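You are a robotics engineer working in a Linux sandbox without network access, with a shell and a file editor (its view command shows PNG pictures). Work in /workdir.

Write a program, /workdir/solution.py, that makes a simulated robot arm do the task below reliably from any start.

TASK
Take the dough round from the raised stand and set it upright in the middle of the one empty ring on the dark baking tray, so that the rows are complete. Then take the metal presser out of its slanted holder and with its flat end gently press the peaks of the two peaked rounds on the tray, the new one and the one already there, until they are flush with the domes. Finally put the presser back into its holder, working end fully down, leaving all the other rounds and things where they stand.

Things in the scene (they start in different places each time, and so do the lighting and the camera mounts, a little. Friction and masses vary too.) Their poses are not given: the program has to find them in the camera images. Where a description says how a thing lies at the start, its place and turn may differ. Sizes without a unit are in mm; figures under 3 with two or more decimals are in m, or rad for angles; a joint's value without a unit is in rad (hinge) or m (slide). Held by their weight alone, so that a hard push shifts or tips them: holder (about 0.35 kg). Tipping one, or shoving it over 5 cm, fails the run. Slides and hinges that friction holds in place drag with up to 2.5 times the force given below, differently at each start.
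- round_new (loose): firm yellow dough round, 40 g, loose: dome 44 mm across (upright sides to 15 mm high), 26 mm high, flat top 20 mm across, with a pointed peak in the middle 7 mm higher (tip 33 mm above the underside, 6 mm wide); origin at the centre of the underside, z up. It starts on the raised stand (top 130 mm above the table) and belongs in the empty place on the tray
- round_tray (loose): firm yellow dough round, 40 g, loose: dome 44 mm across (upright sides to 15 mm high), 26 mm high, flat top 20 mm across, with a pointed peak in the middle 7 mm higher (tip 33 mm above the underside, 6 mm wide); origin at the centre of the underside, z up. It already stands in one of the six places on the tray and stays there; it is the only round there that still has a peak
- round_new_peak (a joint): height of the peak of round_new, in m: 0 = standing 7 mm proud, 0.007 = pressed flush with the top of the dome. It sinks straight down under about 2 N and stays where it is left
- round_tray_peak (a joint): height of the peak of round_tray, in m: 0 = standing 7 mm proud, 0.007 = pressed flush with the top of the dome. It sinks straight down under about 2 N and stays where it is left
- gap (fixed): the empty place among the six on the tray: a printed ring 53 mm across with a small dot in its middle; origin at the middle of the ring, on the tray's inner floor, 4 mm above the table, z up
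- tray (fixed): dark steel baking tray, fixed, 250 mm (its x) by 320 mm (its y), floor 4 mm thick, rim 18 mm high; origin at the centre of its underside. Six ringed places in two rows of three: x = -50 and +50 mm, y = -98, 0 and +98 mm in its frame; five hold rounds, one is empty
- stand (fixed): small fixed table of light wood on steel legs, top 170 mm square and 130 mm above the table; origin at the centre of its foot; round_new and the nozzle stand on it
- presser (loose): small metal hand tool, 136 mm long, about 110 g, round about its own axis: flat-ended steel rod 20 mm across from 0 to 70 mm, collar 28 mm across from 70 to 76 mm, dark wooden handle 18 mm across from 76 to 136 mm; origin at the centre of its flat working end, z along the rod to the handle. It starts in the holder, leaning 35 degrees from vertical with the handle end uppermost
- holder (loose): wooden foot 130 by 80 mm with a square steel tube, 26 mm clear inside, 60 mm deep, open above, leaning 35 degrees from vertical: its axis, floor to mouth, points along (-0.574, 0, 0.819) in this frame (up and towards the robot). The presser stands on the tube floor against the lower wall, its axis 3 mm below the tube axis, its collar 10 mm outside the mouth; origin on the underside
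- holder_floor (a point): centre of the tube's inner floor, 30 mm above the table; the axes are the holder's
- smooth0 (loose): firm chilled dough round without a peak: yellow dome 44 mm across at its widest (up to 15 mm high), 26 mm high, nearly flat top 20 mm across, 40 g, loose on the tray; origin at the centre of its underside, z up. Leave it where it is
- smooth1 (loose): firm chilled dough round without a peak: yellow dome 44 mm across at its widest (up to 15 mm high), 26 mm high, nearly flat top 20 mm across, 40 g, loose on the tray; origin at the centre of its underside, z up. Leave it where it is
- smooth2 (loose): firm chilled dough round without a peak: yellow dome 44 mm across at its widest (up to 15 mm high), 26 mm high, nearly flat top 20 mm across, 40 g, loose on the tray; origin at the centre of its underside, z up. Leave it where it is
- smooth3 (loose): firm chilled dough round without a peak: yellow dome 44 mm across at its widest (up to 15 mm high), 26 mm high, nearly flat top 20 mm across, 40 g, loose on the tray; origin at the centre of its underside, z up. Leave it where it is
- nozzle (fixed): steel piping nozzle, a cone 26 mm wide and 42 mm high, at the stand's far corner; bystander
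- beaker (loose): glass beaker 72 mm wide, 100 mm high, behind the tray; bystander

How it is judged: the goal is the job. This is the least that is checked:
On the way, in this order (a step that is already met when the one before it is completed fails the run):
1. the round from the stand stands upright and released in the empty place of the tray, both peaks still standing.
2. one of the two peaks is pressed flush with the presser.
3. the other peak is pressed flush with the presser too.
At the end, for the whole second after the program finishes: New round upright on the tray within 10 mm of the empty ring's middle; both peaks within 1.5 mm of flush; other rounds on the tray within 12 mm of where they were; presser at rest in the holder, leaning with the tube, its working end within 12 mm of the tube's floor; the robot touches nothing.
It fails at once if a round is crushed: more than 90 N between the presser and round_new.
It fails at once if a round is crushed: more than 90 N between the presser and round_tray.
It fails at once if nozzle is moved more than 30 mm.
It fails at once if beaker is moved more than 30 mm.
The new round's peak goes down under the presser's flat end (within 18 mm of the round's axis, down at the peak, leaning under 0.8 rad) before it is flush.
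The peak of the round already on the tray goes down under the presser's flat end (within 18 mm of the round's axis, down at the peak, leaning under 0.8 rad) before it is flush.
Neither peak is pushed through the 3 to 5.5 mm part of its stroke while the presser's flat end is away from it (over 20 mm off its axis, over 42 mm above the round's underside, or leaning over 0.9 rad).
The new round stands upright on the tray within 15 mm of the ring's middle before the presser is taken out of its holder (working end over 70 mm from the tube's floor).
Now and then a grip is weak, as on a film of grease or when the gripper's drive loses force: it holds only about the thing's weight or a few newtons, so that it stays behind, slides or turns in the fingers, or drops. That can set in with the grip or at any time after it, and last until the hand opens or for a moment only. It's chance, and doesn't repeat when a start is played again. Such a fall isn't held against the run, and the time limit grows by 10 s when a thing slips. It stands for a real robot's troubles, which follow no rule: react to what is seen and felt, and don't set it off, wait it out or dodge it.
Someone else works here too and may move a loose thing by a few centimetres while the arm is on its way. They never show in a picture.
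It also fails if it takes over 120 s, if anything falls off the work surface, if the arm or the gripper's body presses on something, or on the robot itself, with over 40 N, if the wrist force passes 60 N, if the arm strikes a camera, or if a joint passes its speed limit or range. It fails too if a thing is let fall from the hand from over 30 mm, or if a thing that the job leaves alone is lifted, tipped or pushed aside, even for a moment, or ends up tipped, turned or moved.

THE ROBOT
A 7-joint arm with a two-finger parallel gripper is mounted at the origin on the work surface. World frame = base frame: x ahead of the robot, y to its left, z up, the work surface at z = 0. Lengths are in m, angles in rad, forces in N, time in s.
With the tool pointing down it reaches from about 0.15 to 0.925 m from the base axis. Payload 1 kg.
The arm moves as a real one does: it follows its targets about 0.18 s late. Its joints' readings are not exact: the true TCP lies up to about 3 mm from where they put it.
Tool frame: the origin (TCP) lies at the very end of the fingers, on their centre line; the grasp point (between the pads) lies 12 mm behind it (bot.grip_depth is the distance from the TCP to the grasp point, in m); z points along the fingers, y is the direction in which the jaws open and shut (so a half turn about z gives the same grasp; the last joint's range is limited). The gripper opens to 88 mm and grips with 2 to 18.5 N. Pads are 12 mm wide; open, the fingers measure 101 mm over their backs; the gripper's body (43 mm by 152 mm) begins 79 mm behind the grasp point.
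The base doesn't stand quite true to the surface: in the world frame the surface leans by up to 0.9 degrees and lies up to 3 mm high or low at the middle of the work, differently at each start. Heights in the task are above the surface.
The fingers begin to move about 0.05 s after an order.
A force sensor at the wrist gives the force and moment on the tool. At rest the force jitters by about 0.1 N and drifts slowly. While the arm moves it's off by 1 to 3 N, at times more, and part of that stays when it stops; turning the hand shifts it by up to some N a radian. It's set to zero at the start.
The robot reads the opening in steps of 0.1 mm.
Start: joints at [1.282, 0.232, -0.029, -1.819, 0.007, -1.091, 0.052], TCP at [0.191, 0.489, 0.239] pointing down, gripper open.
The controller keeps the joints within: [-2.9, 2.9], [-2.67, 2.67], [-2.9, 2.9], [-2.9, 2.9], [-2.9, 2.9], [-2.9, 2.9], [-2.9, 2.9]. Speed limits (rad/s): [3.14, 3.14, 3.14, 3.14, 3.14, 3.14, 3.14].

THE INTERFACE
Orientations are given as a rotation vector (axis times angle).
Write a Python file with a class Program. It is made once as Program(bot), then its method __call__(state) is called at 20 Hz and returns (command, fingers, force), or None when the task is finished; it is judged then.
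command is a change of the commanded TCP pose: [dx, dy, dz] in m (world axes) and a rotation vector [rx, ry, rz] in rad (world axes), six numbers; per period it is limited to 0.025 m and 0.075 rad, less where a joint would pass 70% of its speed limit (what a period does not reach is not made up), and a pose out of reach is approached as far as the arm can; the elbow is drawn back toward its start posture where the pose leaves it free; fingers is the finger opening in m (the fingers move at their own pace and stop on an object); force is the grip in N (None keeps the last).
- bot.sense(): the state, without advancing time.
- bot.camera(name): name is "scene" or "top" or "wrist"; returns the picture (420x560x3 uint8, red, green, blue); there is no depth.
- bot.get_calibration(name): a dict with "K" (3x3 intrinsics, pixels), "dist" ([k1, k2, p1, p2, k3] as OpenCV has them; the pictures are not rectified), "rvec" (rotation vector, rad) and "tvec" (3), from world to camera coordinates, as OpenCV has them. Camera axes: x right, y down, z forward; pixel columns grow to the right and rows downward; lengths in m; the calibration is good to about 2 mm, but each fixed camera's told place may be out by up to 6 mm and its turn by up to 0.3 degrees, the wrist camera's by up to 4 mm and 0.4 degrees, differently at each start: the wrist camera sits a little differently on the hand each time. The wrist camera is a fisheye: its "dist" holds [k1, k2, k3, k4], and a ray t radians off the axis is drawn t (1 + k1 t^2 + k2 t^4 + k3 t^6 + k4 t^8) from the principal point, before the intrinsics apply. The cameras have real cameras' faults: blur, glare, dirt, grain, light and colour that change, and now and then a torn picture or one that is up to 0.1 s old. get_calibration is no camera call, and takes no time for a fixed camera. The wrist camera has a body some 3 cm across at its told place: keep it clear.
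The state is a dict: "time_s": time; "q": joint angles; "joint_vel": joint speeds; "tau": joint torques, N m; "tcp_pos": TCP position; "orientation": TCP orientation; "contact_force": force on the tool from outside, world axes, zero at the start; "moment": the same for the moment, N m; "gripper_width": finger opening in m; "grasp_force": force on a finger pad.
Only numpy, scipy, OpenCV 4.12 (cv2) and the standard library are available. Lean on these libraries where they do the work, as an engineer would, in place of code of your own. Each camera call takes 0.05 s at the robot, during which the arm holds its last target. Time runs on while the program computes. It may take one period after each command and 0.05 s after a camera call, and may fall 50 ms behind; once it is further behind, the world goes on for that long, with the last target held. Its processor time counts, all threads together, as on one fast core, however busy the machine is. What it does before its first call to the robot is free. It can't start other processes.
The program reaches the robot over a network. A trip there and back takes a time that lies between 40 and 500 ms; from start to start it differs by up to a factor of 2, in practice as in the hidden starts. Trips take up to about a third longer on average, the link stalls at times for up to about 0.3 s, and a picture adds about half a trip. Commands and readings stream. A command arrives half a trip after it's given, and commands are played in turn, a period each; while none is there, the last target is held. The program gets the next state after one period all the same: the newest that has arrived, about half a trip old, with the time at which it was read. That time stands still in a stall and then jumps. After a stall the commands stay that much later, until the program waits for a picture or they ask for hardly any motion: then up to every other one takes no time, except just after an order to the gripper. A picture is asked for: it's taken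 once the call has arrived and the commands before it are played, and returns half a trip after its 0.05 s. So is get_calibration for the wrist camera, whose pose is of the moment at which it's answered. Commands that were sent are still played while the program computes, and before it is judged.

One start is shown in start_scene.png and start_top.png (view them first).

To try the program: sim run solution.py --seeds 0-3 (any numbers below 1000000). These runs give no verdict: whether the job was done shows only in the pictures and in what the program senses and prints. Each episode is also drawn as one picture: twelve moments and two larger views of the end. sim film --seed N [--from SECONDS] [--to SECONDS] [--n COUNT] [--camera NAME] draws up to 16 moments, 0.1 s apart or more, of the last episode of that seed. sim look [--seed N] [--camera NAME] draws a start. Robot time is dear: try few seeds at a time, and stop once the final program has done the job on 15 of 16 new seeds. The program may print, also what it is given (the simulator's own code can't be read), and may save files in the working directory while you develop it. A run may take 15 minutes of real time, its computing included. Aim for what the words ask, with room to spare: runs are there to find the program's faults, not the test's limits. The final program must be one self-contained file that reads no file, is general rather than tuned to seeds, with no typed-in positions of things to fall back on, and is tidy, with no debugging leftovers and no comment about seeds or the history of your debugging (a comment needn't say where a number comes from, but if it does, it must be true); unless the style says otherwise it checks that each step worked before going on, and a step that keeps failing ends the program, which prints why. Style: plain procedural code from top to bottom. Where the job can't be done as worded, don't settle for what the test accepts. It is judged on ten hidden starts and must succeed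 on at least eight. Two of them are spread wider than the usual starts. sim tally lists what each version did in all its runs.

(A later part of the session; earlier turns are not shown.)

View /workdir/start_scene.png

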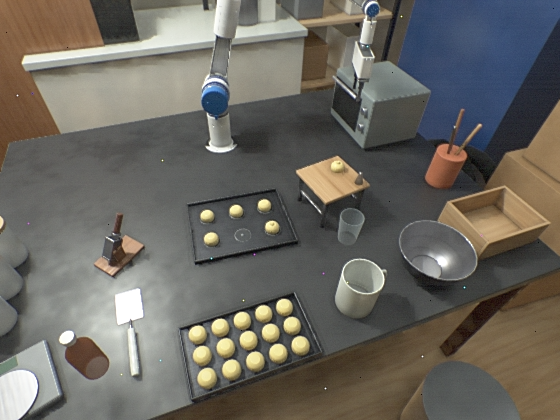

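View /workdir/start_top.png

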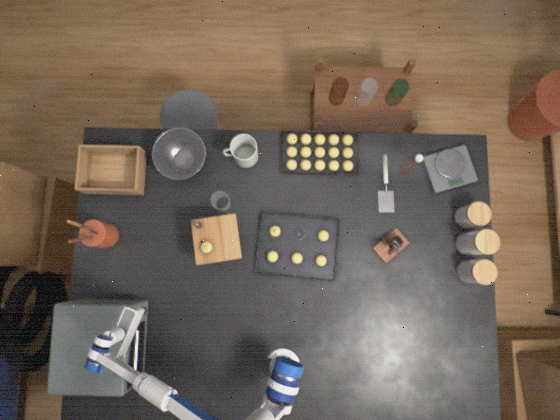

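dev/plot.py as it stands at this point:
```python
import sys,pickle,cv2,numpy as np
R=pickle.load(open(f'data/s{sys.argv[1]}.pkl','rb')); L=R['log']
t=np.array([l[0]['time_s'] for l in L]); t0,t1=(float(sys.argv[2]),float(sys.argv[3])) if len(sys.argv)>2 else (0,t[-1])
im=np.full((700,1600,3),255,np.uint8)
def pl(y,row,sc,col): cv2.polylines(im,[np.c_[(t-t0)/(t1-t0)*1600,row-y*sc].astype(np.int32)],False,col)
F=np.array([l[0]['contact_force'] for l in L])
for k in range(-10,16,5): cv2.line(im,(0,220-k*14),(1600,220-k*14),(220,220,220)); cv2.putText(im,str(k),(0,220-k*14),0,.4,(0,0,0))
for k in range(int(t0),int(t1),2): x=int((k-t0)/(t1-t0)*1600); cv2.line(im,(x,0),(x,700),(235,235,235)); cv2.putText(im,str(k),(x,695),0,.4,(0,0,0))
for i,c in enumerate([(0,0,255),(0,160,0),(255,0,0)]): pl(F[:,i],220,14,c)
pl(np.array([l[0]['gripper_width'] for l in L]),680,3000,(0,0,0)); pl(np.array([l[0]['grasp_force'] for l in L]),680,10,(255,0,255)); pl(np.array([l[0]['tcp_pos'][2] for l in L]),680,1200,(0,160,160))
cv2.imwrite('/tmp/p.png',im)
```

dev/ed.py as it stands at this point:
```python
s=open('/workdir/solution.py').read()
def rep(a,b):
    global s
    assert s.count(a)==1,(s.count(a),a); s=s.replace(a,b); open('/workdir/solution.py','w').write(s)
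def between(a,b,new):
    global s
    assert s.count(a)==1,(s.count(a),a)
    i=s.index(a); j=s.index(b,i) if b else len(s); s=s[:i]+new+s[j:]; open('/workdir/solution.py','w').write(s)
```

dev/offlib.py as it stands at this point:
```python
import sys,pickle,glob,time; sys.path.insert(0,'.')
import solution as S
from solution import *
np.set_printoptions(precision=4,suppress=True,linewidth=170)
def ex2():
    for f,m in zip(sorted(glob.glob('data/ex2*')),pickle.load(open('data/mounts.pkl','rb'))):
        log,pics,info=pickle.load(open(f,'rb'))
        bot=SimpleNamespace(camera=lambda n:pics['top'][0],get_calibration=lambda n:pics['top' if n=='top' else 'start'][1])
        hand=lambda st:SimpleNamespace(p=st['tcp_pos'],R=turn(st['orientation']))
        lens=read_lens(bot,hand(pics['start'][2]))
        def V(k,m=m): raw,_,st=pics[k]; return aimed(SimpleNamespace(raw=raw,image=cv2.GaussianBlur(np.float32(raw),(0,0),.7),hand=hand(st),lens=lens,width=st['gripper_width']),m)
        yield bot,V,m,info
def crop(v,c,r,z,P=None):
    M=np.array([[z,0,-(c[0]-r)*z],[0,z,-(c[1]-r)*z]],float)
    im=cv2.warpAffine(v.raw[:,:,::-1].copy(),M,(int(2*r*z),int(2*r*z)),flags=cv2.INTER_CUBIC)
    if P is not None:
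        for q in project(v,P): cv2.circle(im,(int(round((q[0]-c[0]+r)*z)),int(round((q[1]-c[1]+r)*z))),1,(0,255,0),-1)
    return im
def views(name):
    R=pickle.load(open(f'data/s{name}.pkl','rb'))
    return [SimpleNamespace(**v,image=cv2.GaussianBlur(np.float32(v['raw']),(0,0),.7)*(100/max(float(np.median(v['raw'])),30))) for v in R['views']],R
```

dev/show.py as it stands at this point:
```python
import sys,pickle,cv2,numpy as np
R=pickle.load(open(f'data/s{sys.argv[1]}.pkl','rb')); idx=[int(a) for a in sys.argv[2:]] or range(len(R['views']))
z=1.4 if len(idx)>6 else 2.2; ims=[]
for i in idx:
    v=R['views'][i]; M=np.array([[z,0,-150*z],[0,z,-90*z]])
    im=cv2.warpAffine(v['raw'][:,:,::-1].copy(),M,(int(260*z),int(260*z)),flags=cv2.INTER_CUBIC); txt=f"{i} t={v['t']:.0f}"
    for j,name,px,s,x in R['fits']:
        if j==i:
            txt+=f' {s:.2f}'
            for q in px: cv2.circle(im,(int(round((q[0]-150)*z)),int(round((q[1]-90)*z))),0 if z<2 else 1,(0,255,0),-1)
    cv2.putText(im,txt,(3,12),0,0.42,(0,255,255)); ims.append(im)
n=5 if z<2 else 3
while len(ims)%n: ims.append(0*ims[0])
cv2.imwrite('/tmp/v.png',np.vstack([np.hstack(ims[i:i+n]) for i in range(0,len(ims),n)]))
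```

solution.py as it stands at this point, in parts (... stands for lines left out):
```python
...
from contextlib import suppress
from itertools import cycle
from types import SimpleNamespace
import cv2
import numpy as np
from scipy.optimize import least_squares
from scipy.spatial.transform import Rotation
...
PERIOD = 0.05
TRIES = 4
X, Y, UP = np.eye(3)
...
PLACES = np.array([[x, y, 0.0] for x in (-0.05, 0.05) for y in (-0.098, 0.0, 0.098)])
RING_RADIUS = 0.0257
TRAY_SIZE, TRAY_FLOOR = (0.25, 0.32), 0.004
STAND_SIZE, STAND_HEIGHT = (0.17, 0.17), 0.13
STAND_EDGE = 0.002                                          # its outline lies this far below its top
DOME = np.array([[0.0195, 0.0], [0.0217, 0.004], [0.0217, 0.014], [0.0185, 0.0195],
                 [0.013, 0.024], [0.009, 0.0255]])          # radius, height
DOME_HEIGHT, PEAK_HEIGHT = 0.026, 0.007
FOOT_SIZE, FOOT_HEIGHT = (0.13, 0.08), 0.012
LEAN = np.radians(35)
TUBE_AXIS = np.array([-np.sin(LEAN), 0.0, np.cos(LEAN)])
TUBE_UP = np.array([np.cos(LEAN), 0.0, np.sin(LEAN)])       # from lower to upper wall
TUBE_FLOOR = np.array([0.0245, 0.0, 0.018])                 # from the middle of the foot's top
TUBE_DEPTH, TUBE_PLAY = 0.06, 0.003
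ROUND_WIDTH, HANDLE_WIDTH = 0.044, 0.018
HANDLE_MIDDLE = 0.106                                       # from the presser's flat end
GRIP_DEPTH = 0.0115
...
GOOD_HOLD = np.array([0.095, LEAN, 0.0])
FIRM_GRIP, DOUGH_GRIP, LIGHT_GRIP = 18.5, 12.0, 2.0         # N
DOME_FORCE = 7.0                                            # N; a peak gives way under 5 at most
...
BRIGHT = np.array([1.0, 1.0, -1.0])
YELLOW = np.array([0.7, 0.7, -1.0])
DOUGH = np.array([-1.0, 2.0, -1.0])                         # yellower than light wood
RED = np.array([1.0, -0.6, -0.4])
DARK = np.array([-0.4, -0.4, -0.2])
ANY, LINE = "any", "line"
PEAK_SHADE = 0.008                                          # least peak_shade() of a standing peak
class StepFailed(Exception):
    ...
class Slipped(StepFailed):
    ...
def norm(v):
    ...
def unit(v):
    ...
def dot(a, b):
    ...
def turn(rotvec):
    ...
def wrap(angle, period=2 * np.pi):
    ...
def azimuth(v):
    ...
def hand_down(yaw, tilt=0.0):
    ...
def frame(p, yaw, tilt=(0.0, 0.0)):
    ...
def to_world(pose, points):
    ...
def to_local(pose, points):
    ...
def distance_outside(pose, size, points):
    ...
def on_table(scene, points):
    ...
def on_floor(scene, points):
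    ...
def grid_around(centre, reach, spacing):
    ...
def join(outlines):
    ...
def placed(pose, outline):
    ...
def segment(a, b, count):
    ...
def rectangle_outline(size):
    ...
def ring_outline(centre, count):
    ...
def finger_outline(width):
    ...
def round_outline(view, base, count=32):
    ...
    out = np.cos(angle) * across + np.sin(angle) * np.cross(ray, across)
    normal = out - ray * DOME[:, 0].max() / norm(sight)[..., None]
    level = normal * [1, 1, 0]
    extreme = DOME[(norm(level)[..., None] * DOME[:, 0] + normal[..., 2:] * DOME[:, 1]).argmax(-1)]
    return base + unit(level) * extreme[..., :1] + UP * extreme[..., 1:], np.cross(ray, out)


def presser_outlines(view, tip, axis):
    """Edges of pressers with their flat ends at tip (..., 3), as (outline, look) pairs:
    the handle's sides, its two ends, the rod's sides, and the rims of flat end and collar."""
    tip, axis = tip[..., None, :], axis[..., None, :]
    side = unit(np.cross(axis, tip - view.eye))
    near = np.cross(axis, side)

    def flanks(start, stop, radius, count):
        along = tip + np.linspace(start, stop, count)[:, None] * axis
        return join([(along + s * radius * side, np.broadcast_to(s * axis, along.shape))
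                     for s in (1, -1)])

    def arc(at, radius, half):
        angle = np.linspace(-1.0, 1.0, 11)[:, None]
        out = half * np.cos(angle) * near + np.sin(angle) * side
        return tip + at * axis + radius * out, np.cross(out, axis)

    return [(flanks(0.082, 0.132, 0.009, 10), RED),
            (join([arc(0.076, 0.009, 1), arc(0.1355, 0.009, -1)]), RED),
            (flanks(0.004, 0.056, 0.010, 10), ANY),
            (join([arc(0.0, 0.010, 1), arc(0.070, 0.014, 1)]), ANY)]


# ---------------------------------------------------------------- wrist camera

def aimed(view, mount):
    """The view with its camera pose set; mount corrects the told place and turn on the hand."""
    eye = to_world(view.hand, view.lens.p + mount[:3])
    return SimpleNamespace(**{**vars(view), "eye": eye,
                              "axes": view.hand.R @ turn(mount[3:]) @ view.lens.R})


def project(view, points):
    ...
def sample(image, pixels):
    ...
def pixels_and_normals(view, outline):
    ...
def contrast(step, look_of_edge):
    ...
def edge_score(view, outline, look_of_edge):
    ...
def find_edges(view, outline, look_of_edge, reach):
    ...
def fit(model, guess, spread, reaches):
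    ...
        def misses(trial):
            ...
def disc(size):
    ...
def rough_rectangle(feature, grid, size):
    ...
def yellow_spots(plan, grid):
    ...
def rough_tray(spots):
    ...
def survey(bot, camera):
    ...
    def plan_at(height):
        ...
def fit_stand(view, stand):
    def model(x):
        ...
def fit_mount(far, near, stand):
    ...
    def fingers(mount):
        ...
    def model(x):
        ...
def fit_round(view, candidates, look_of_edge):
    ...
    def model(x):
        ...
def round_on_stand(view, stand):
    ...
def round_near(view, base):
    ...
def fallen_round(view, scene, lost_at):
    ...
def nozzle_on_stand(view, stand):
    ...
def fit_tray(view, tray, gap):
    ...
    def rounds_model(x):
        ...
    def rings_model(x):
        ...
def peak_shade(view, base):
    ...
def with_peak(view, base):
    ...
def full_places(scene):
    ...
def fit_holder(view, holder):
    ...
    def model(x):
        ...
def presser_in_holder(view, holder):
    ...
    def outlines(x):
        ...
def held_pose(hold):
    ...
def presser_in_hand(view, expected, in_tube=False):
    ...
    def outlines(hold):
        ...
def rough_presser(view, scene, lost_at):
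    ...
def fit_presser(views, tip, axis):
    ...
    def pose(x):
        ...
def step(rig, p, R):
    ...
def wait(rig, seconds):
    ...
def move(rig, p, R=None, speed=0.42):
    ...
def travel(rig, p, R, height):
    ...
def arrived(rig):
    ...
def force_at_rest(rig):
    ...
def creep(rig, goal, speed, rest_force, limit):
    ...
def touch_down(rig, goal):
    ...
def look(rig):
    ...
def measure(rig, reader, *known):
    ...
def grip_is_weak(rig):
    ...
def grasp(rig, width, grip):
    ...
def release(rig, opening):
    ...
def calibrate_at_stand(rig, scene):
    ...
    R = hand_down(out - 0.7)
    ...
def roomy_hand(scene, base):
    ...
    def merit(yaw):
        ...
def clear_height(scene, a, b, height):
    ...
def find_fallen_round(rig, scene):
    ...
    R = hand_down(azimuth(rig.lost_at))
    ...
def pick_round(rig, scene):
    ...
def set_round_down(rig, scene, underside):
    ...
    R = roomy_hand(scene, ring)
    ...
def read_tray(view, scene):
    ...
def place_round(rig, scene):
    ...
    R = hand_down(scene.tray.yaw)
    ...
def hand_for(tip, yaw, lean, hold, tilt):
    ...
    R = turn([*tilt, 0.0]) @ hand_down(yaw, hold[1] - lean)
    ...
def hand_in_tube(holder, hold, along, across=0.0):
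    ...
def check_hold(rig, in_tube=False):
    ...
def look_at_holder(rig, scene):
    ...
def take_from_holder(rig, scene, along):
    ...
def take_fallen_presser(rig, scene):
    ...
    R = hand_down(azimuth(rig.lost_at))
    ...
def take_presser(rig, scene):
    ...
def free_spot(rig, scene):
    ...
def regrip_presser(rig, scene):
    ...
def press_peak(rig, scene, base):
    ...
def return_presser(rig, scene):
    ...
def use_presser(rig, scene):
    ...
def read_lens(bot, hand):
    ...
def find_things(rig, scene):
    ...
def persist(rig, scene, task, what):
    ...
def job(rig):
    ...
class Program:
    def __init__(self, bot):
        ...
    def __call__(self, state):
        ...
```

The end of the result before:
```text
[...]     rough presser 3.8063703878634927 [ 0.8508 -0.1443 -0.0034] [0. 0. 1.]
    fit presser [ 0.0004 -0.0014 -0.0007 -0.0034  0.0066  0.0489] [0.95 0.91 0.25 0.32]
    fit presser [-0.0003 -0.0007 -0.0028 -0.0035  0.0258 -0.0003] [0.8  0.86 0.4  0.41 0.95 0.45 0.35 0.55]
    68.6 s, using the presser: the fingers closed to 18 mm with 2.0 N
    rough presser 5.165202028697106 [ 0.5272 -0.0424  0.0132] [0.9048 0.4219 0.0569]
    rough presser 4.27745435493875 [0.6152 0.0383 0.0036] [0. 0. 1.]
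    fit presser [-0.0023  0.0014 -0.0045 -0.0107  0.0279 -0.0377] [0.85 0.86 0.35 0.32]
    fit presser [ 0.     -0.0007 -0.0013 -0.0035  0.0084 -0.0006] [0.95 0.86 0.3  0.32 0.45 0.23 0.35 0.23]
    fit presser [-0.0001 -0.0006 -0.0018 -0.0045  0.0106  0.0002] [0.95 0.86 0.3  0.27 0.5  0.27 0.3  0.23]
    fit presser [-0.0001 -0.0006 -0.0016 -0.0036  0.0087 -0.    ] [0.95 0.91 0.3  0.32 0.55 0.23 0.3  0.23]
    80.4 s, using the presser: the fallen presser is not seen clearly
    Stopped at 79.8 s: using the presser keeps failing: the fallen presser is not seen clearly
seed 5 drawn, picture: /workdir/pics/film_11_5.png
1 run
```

```bash
cd /workdir; python3 dev/show.py 4i $(seq 12 29) ; sed -i 's/z=1.4 if len(idx)>6 else 2.2/z=1.4 if len(idx)>6 else 2.2/' dev/show.py; cp /tmp/v.png /tmp/v1.png; python3 dev/show.py 5i $(seq 9 17); python3 dev/plot.py 5i 30 80
```

View /tmp/v1.png

View /tmp/v.png

View /tmp/p.png

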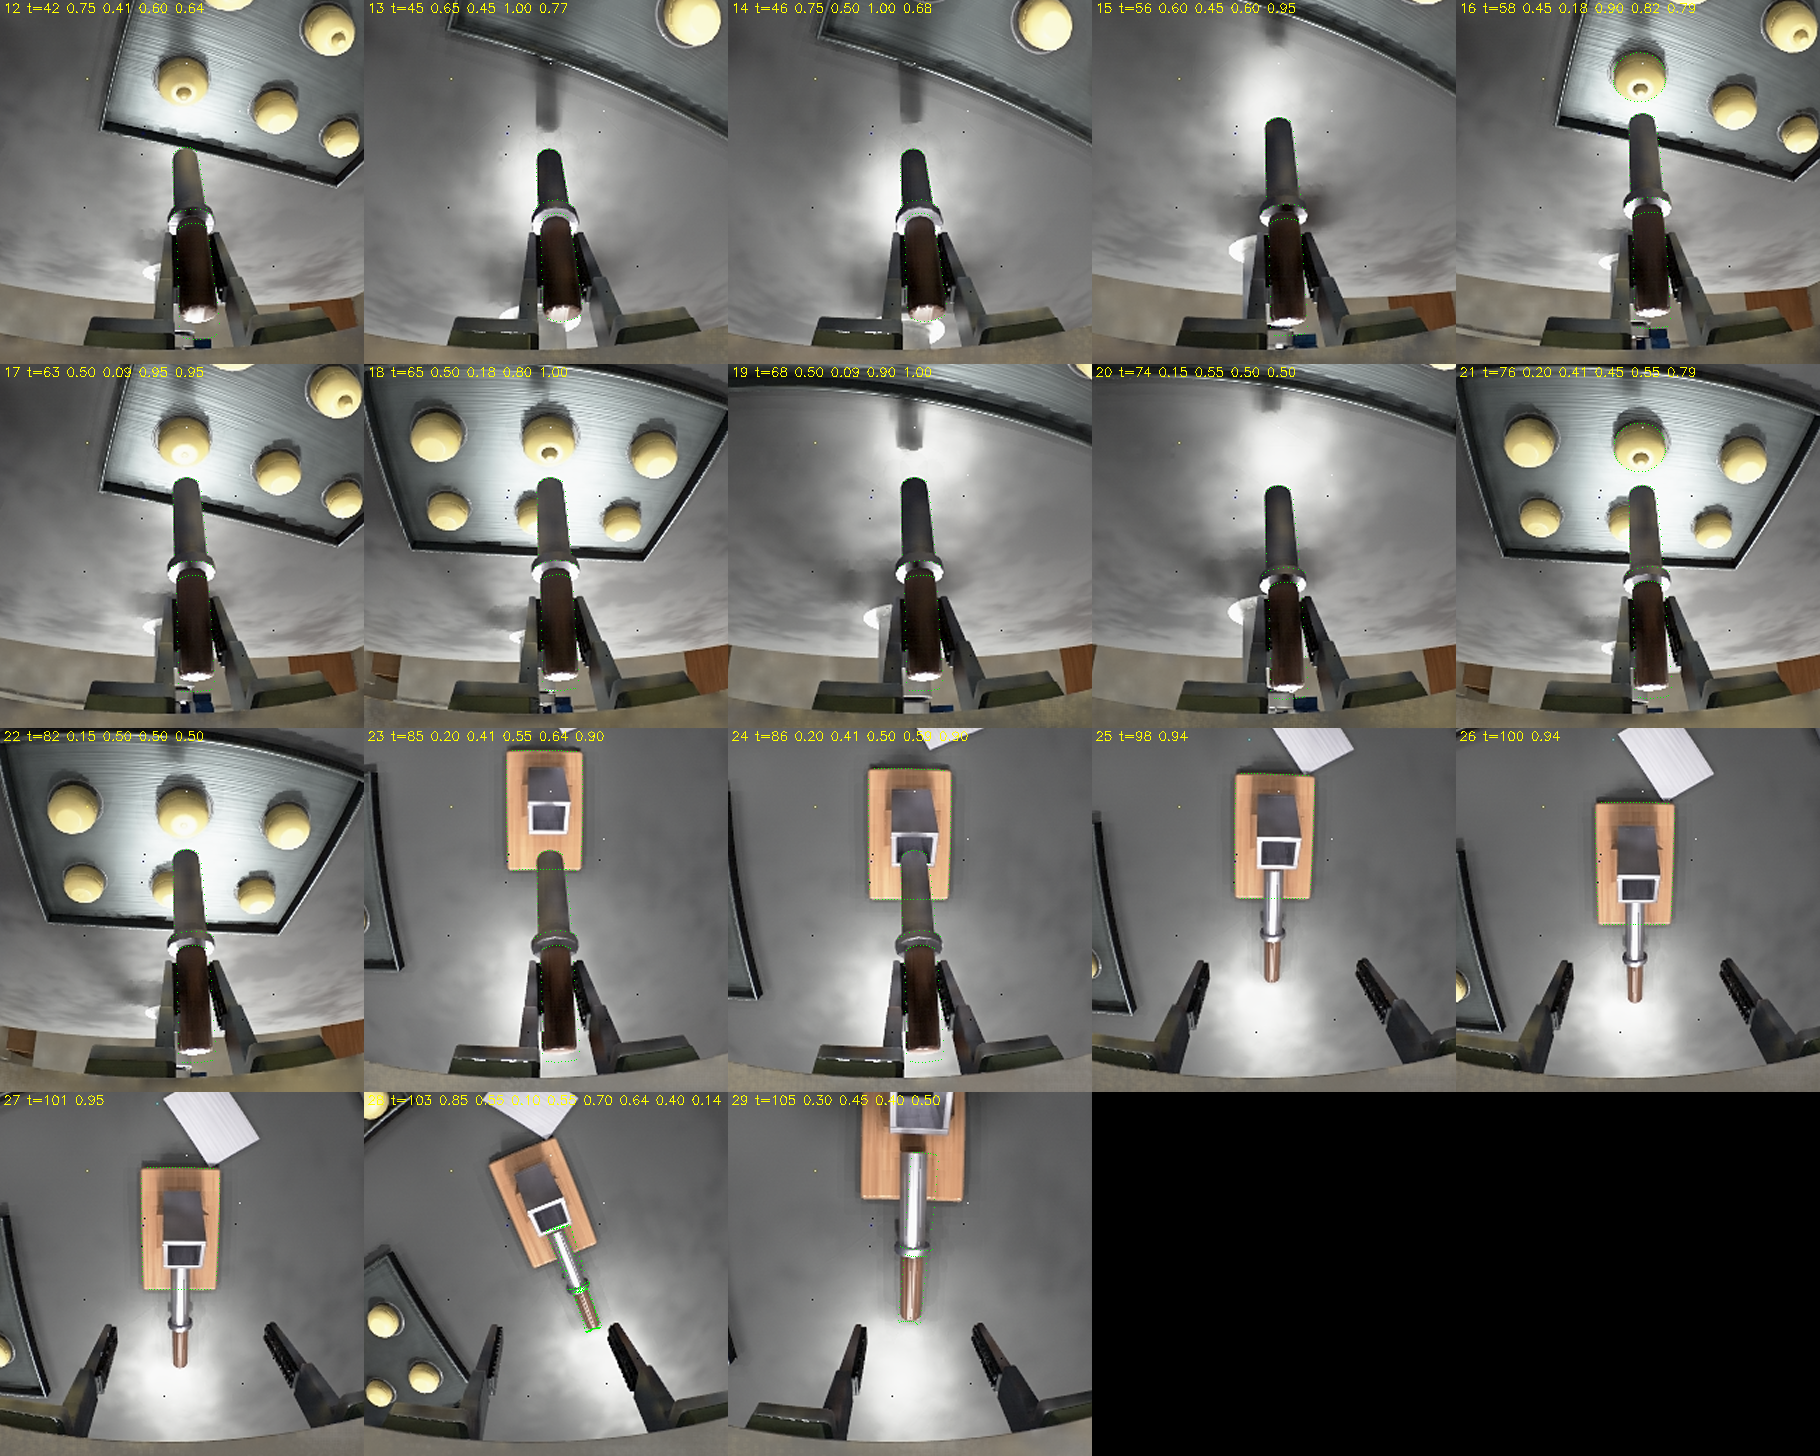

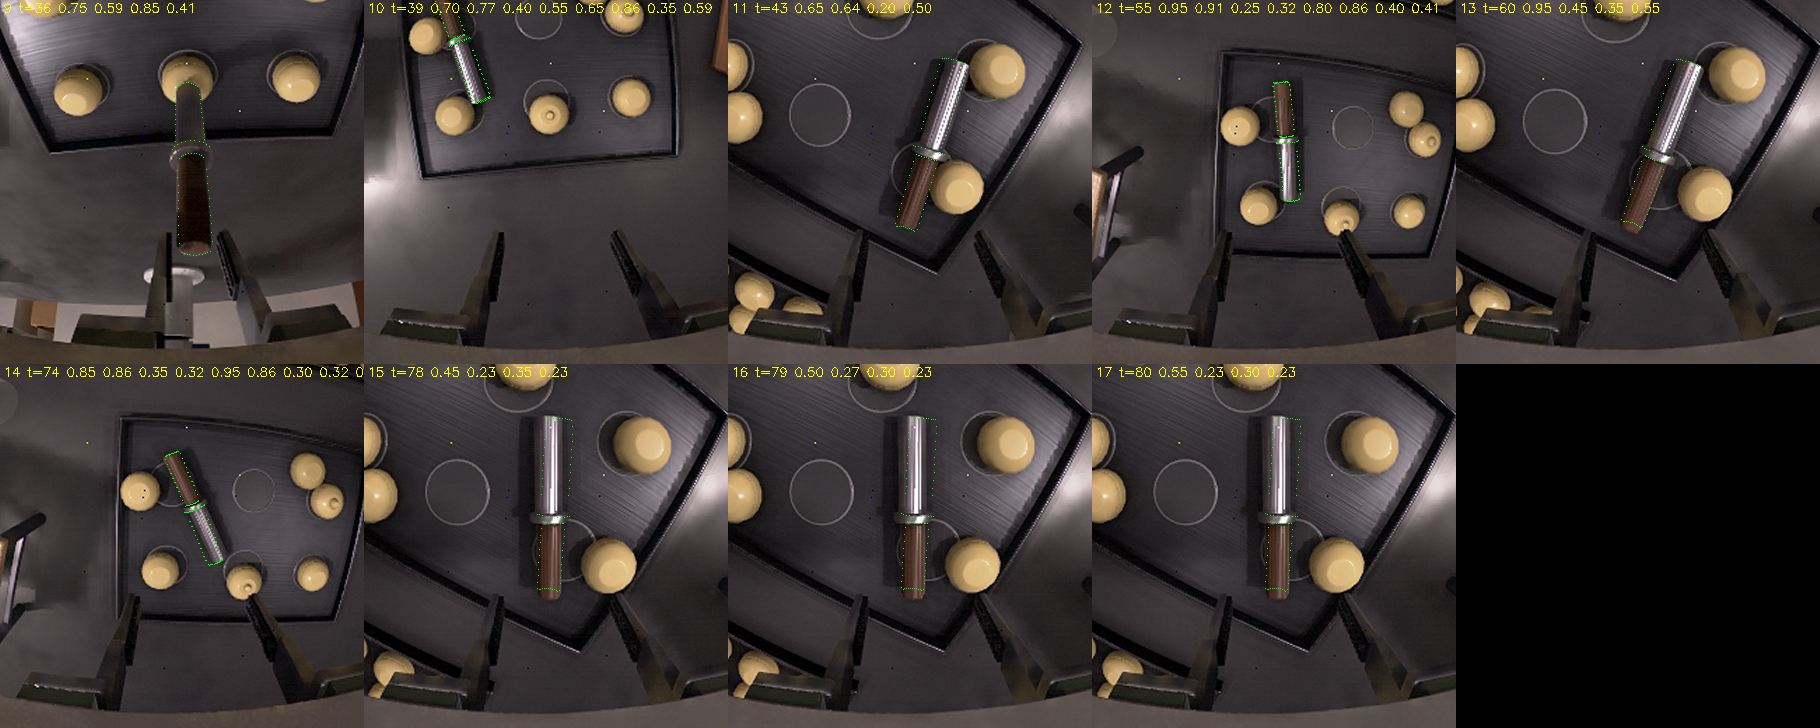

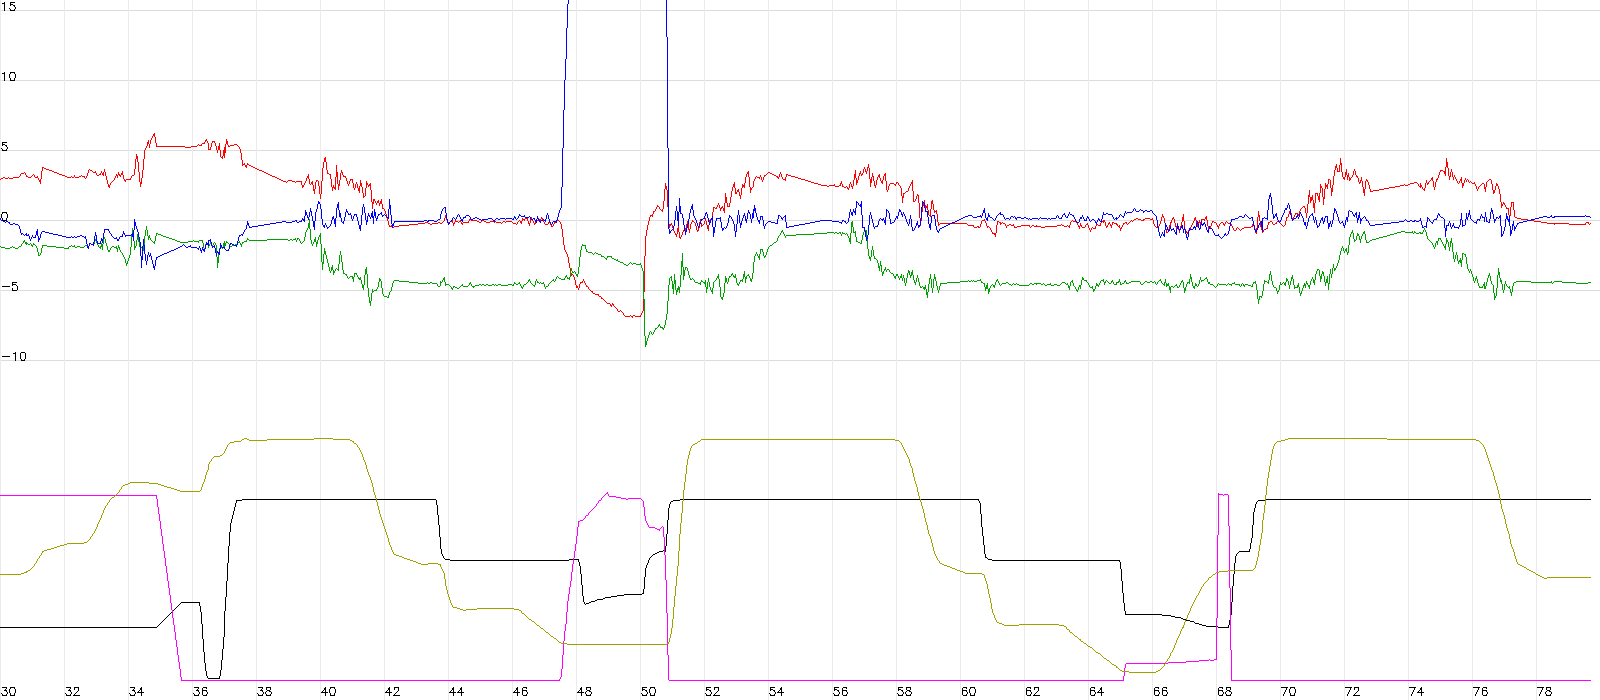

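```bash
cd /workdir; python3 - <<'E'
import sys; sys.path.insert(0,'dev')
from ed import *
between("def presser_outlines","# ---------------------------------------------------------------- wrist camera",'''def presser_outlines(view, tip, axis):
    """Edges of pressers with their flat ends at tip (..., 3), as (outline, look) pairs:
    the handle's sides, its two ends, the rod's sides, and the rod's two ends."""
    tip, axis = tip[..., None, :], axis[..., None, :]
    side = unit(np.cross(axis, tip - view.eye))
    near = np.cross(axis, side)
    eye_at = dot(view.eye - tip, axis)

    def flanks(start, stop, radius):
        along = tip + np.linspace(start, stop, 10)[:, None] * axis
        return join([(along + s * radius * side, np.broadcast_to(s * axis, along.shape))
                     for s in (1, -1)])

    def rim(at, radius, facing, half=1):
        """The near (half = 1) or far part of a circle that ends a part facing along the axis."""
        angle = np.arcsin(np.linspace(-0.007, 0.007, 11)[:, None] / radius)
        out = half * np.cos(angle) * near + np.sin(angle) * side
        return tip + at * axis + radius * out, half * facing * np.cross(axis, out)

    handle_ends = join([rim(0.076, np.where(eye_at > 0.076, 0.009, 0.014), -1),
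                        rim(0.1355, 0.009, 1, np.where(eye_at > 0.136, -1, 1))])
    rod_ends = join([rim(0.0, 0.010, -1, np.where(eye_at > 0, 1, -1)),
                     rim(0.070, np.where(eye_at > 0.07, 0.014, 0.010), 1)])
    return [(flanks(0.082, 0.132, 0.009), RED), (handle_ends, RED),
            (flanks(0.004, 0.056, 0.010), ANY), (rod_ends, ANY)]


''')
s=open('solution.py').read()
rep('''        angle = np.arcsin(np.linspace(-0.007, 0.007, 11)[:, None] / radius)
''','''        angle = np.arcsin(np.linspace(-0.007, 0.007, 11)[:, None] / (radius + 0 * eye_at))
''')
E
cat > /tmp/d.py <<'E'
import sys; sys.path.insert(0,'dev')
from offlib import *
ims=[]
for n,idx in(('4i',(12,13,15,20,24)),(0,(9,14)),(1,(11,16)),(2,(9,)),(3,(9,12))):
    V,R=views(n)
    for i in idx:
        v=V[i]
        def outlines(hold):
            tip,axis=held_pose(hold); return presser_outlines(v,to_world(v.hand,tip),axis@v.hand.R.T)
        tried=np.reshape(np.meshgrid(np.arange(0.083,0.14,0.0015),np.arange(-.8,1.4,.025),np.arange(-.009,.0091,.003)),(3,-1))
        sc=sum(edge_score(v,*p) for p in outlines(tried))
        h,s=fit(lambda x:[(v,*p) for p in outlines(x)],tried[:,sc.argmax()],[.003,.03,.003],(3,2))
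        print(n,i,tried[:,sc.argmax()],h,np.round(s,2),held_pose(h)[0]*1e3)
        ims.append(crop(v,(287,250),85,4.5,join([o for o,_ in outlines(h)])[0])[:,232:532])
cv2.imwrite('/tmp/v.png',np.vstack([np.hstack(ims[:6]),np.hstack(ims[6:])]))
E
python3 /tmp/d.py
```

View /tmp/v.png

```text
4i 12 [0.0875 0.35   0.003 ] [0.0875 0.3438 0.0019] [0.65 0.32 0.45 0.77] [31.2611  0.     70.259 ]
4i 13 [ 0.1025  0.325  -0.009 ] [ 0.1012  0.3345 -0.0066] [0.6  0.95 1.   0.5 ] [26.9955  0.     86.2939]
4i 15 [0.0905 0.675  0.    ] [ 0.0914  0.6649 -0.0003] [0.55 0.36 0.55 0.95] [56.0915  0.     60.6141]
4i 20 [ 0.0995  0.625  -0.009 ] [ 0.1001  0.6438 -0.0103] [0.55 0.36 1.   1.  ] [51.8504  0.     74.7259]
4i 24 [ 0.098  0.65  -0.009] [ 0.0985  0.6494 -0.0101] [0.65 0.59 0.95 0.5 ] [51.5418  0.     73.0931]
0 9 [ 0.0965  0.725  -0.009 ] [ 0.0965  0.7374 -0.0122] [0.2  0.5  0.7  0.73] [55.822   0.     68.1563]
0 14 [ 0.0965  0.7    -0.009 ] [ 0.0971  0.6763 -0.0071] [0.35 1.   0.9  0.5 ] [55.2476  0.     68.7004]
1 11 [ 0.095  0.675 -0.003] [ 0.0954  0.6738 -0.0034] [0.55 0.64 0.9  0.27] [56.829   0.     65.1627]
1 16 [ 0.095  0.65  -0.003] [ 0.0947  0.6503 -0.0031] [0.9 1.  1.  0.5] [54.8507  0.     65.7763]
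2 9 [ 0.092  0.775 -0.009] [ 0.0934  0.7616 -0.0111] [0.1  0.5  0.95 0.82] [56.4264  0.     63.7771]
3 9 [ 0.0935  0.725  -0.006 ] [ 0.0945  0.6918 -0.0055] [0.5  1.   0.8  0.32] [56.0559  0.     64.8202]
3 12 [0.0935 0.625  0.    ] [ 0.0941  0.6322 -0.0005] [0.55 0.32 0.95 0.95] [55.2163  0.     64.7518]
```

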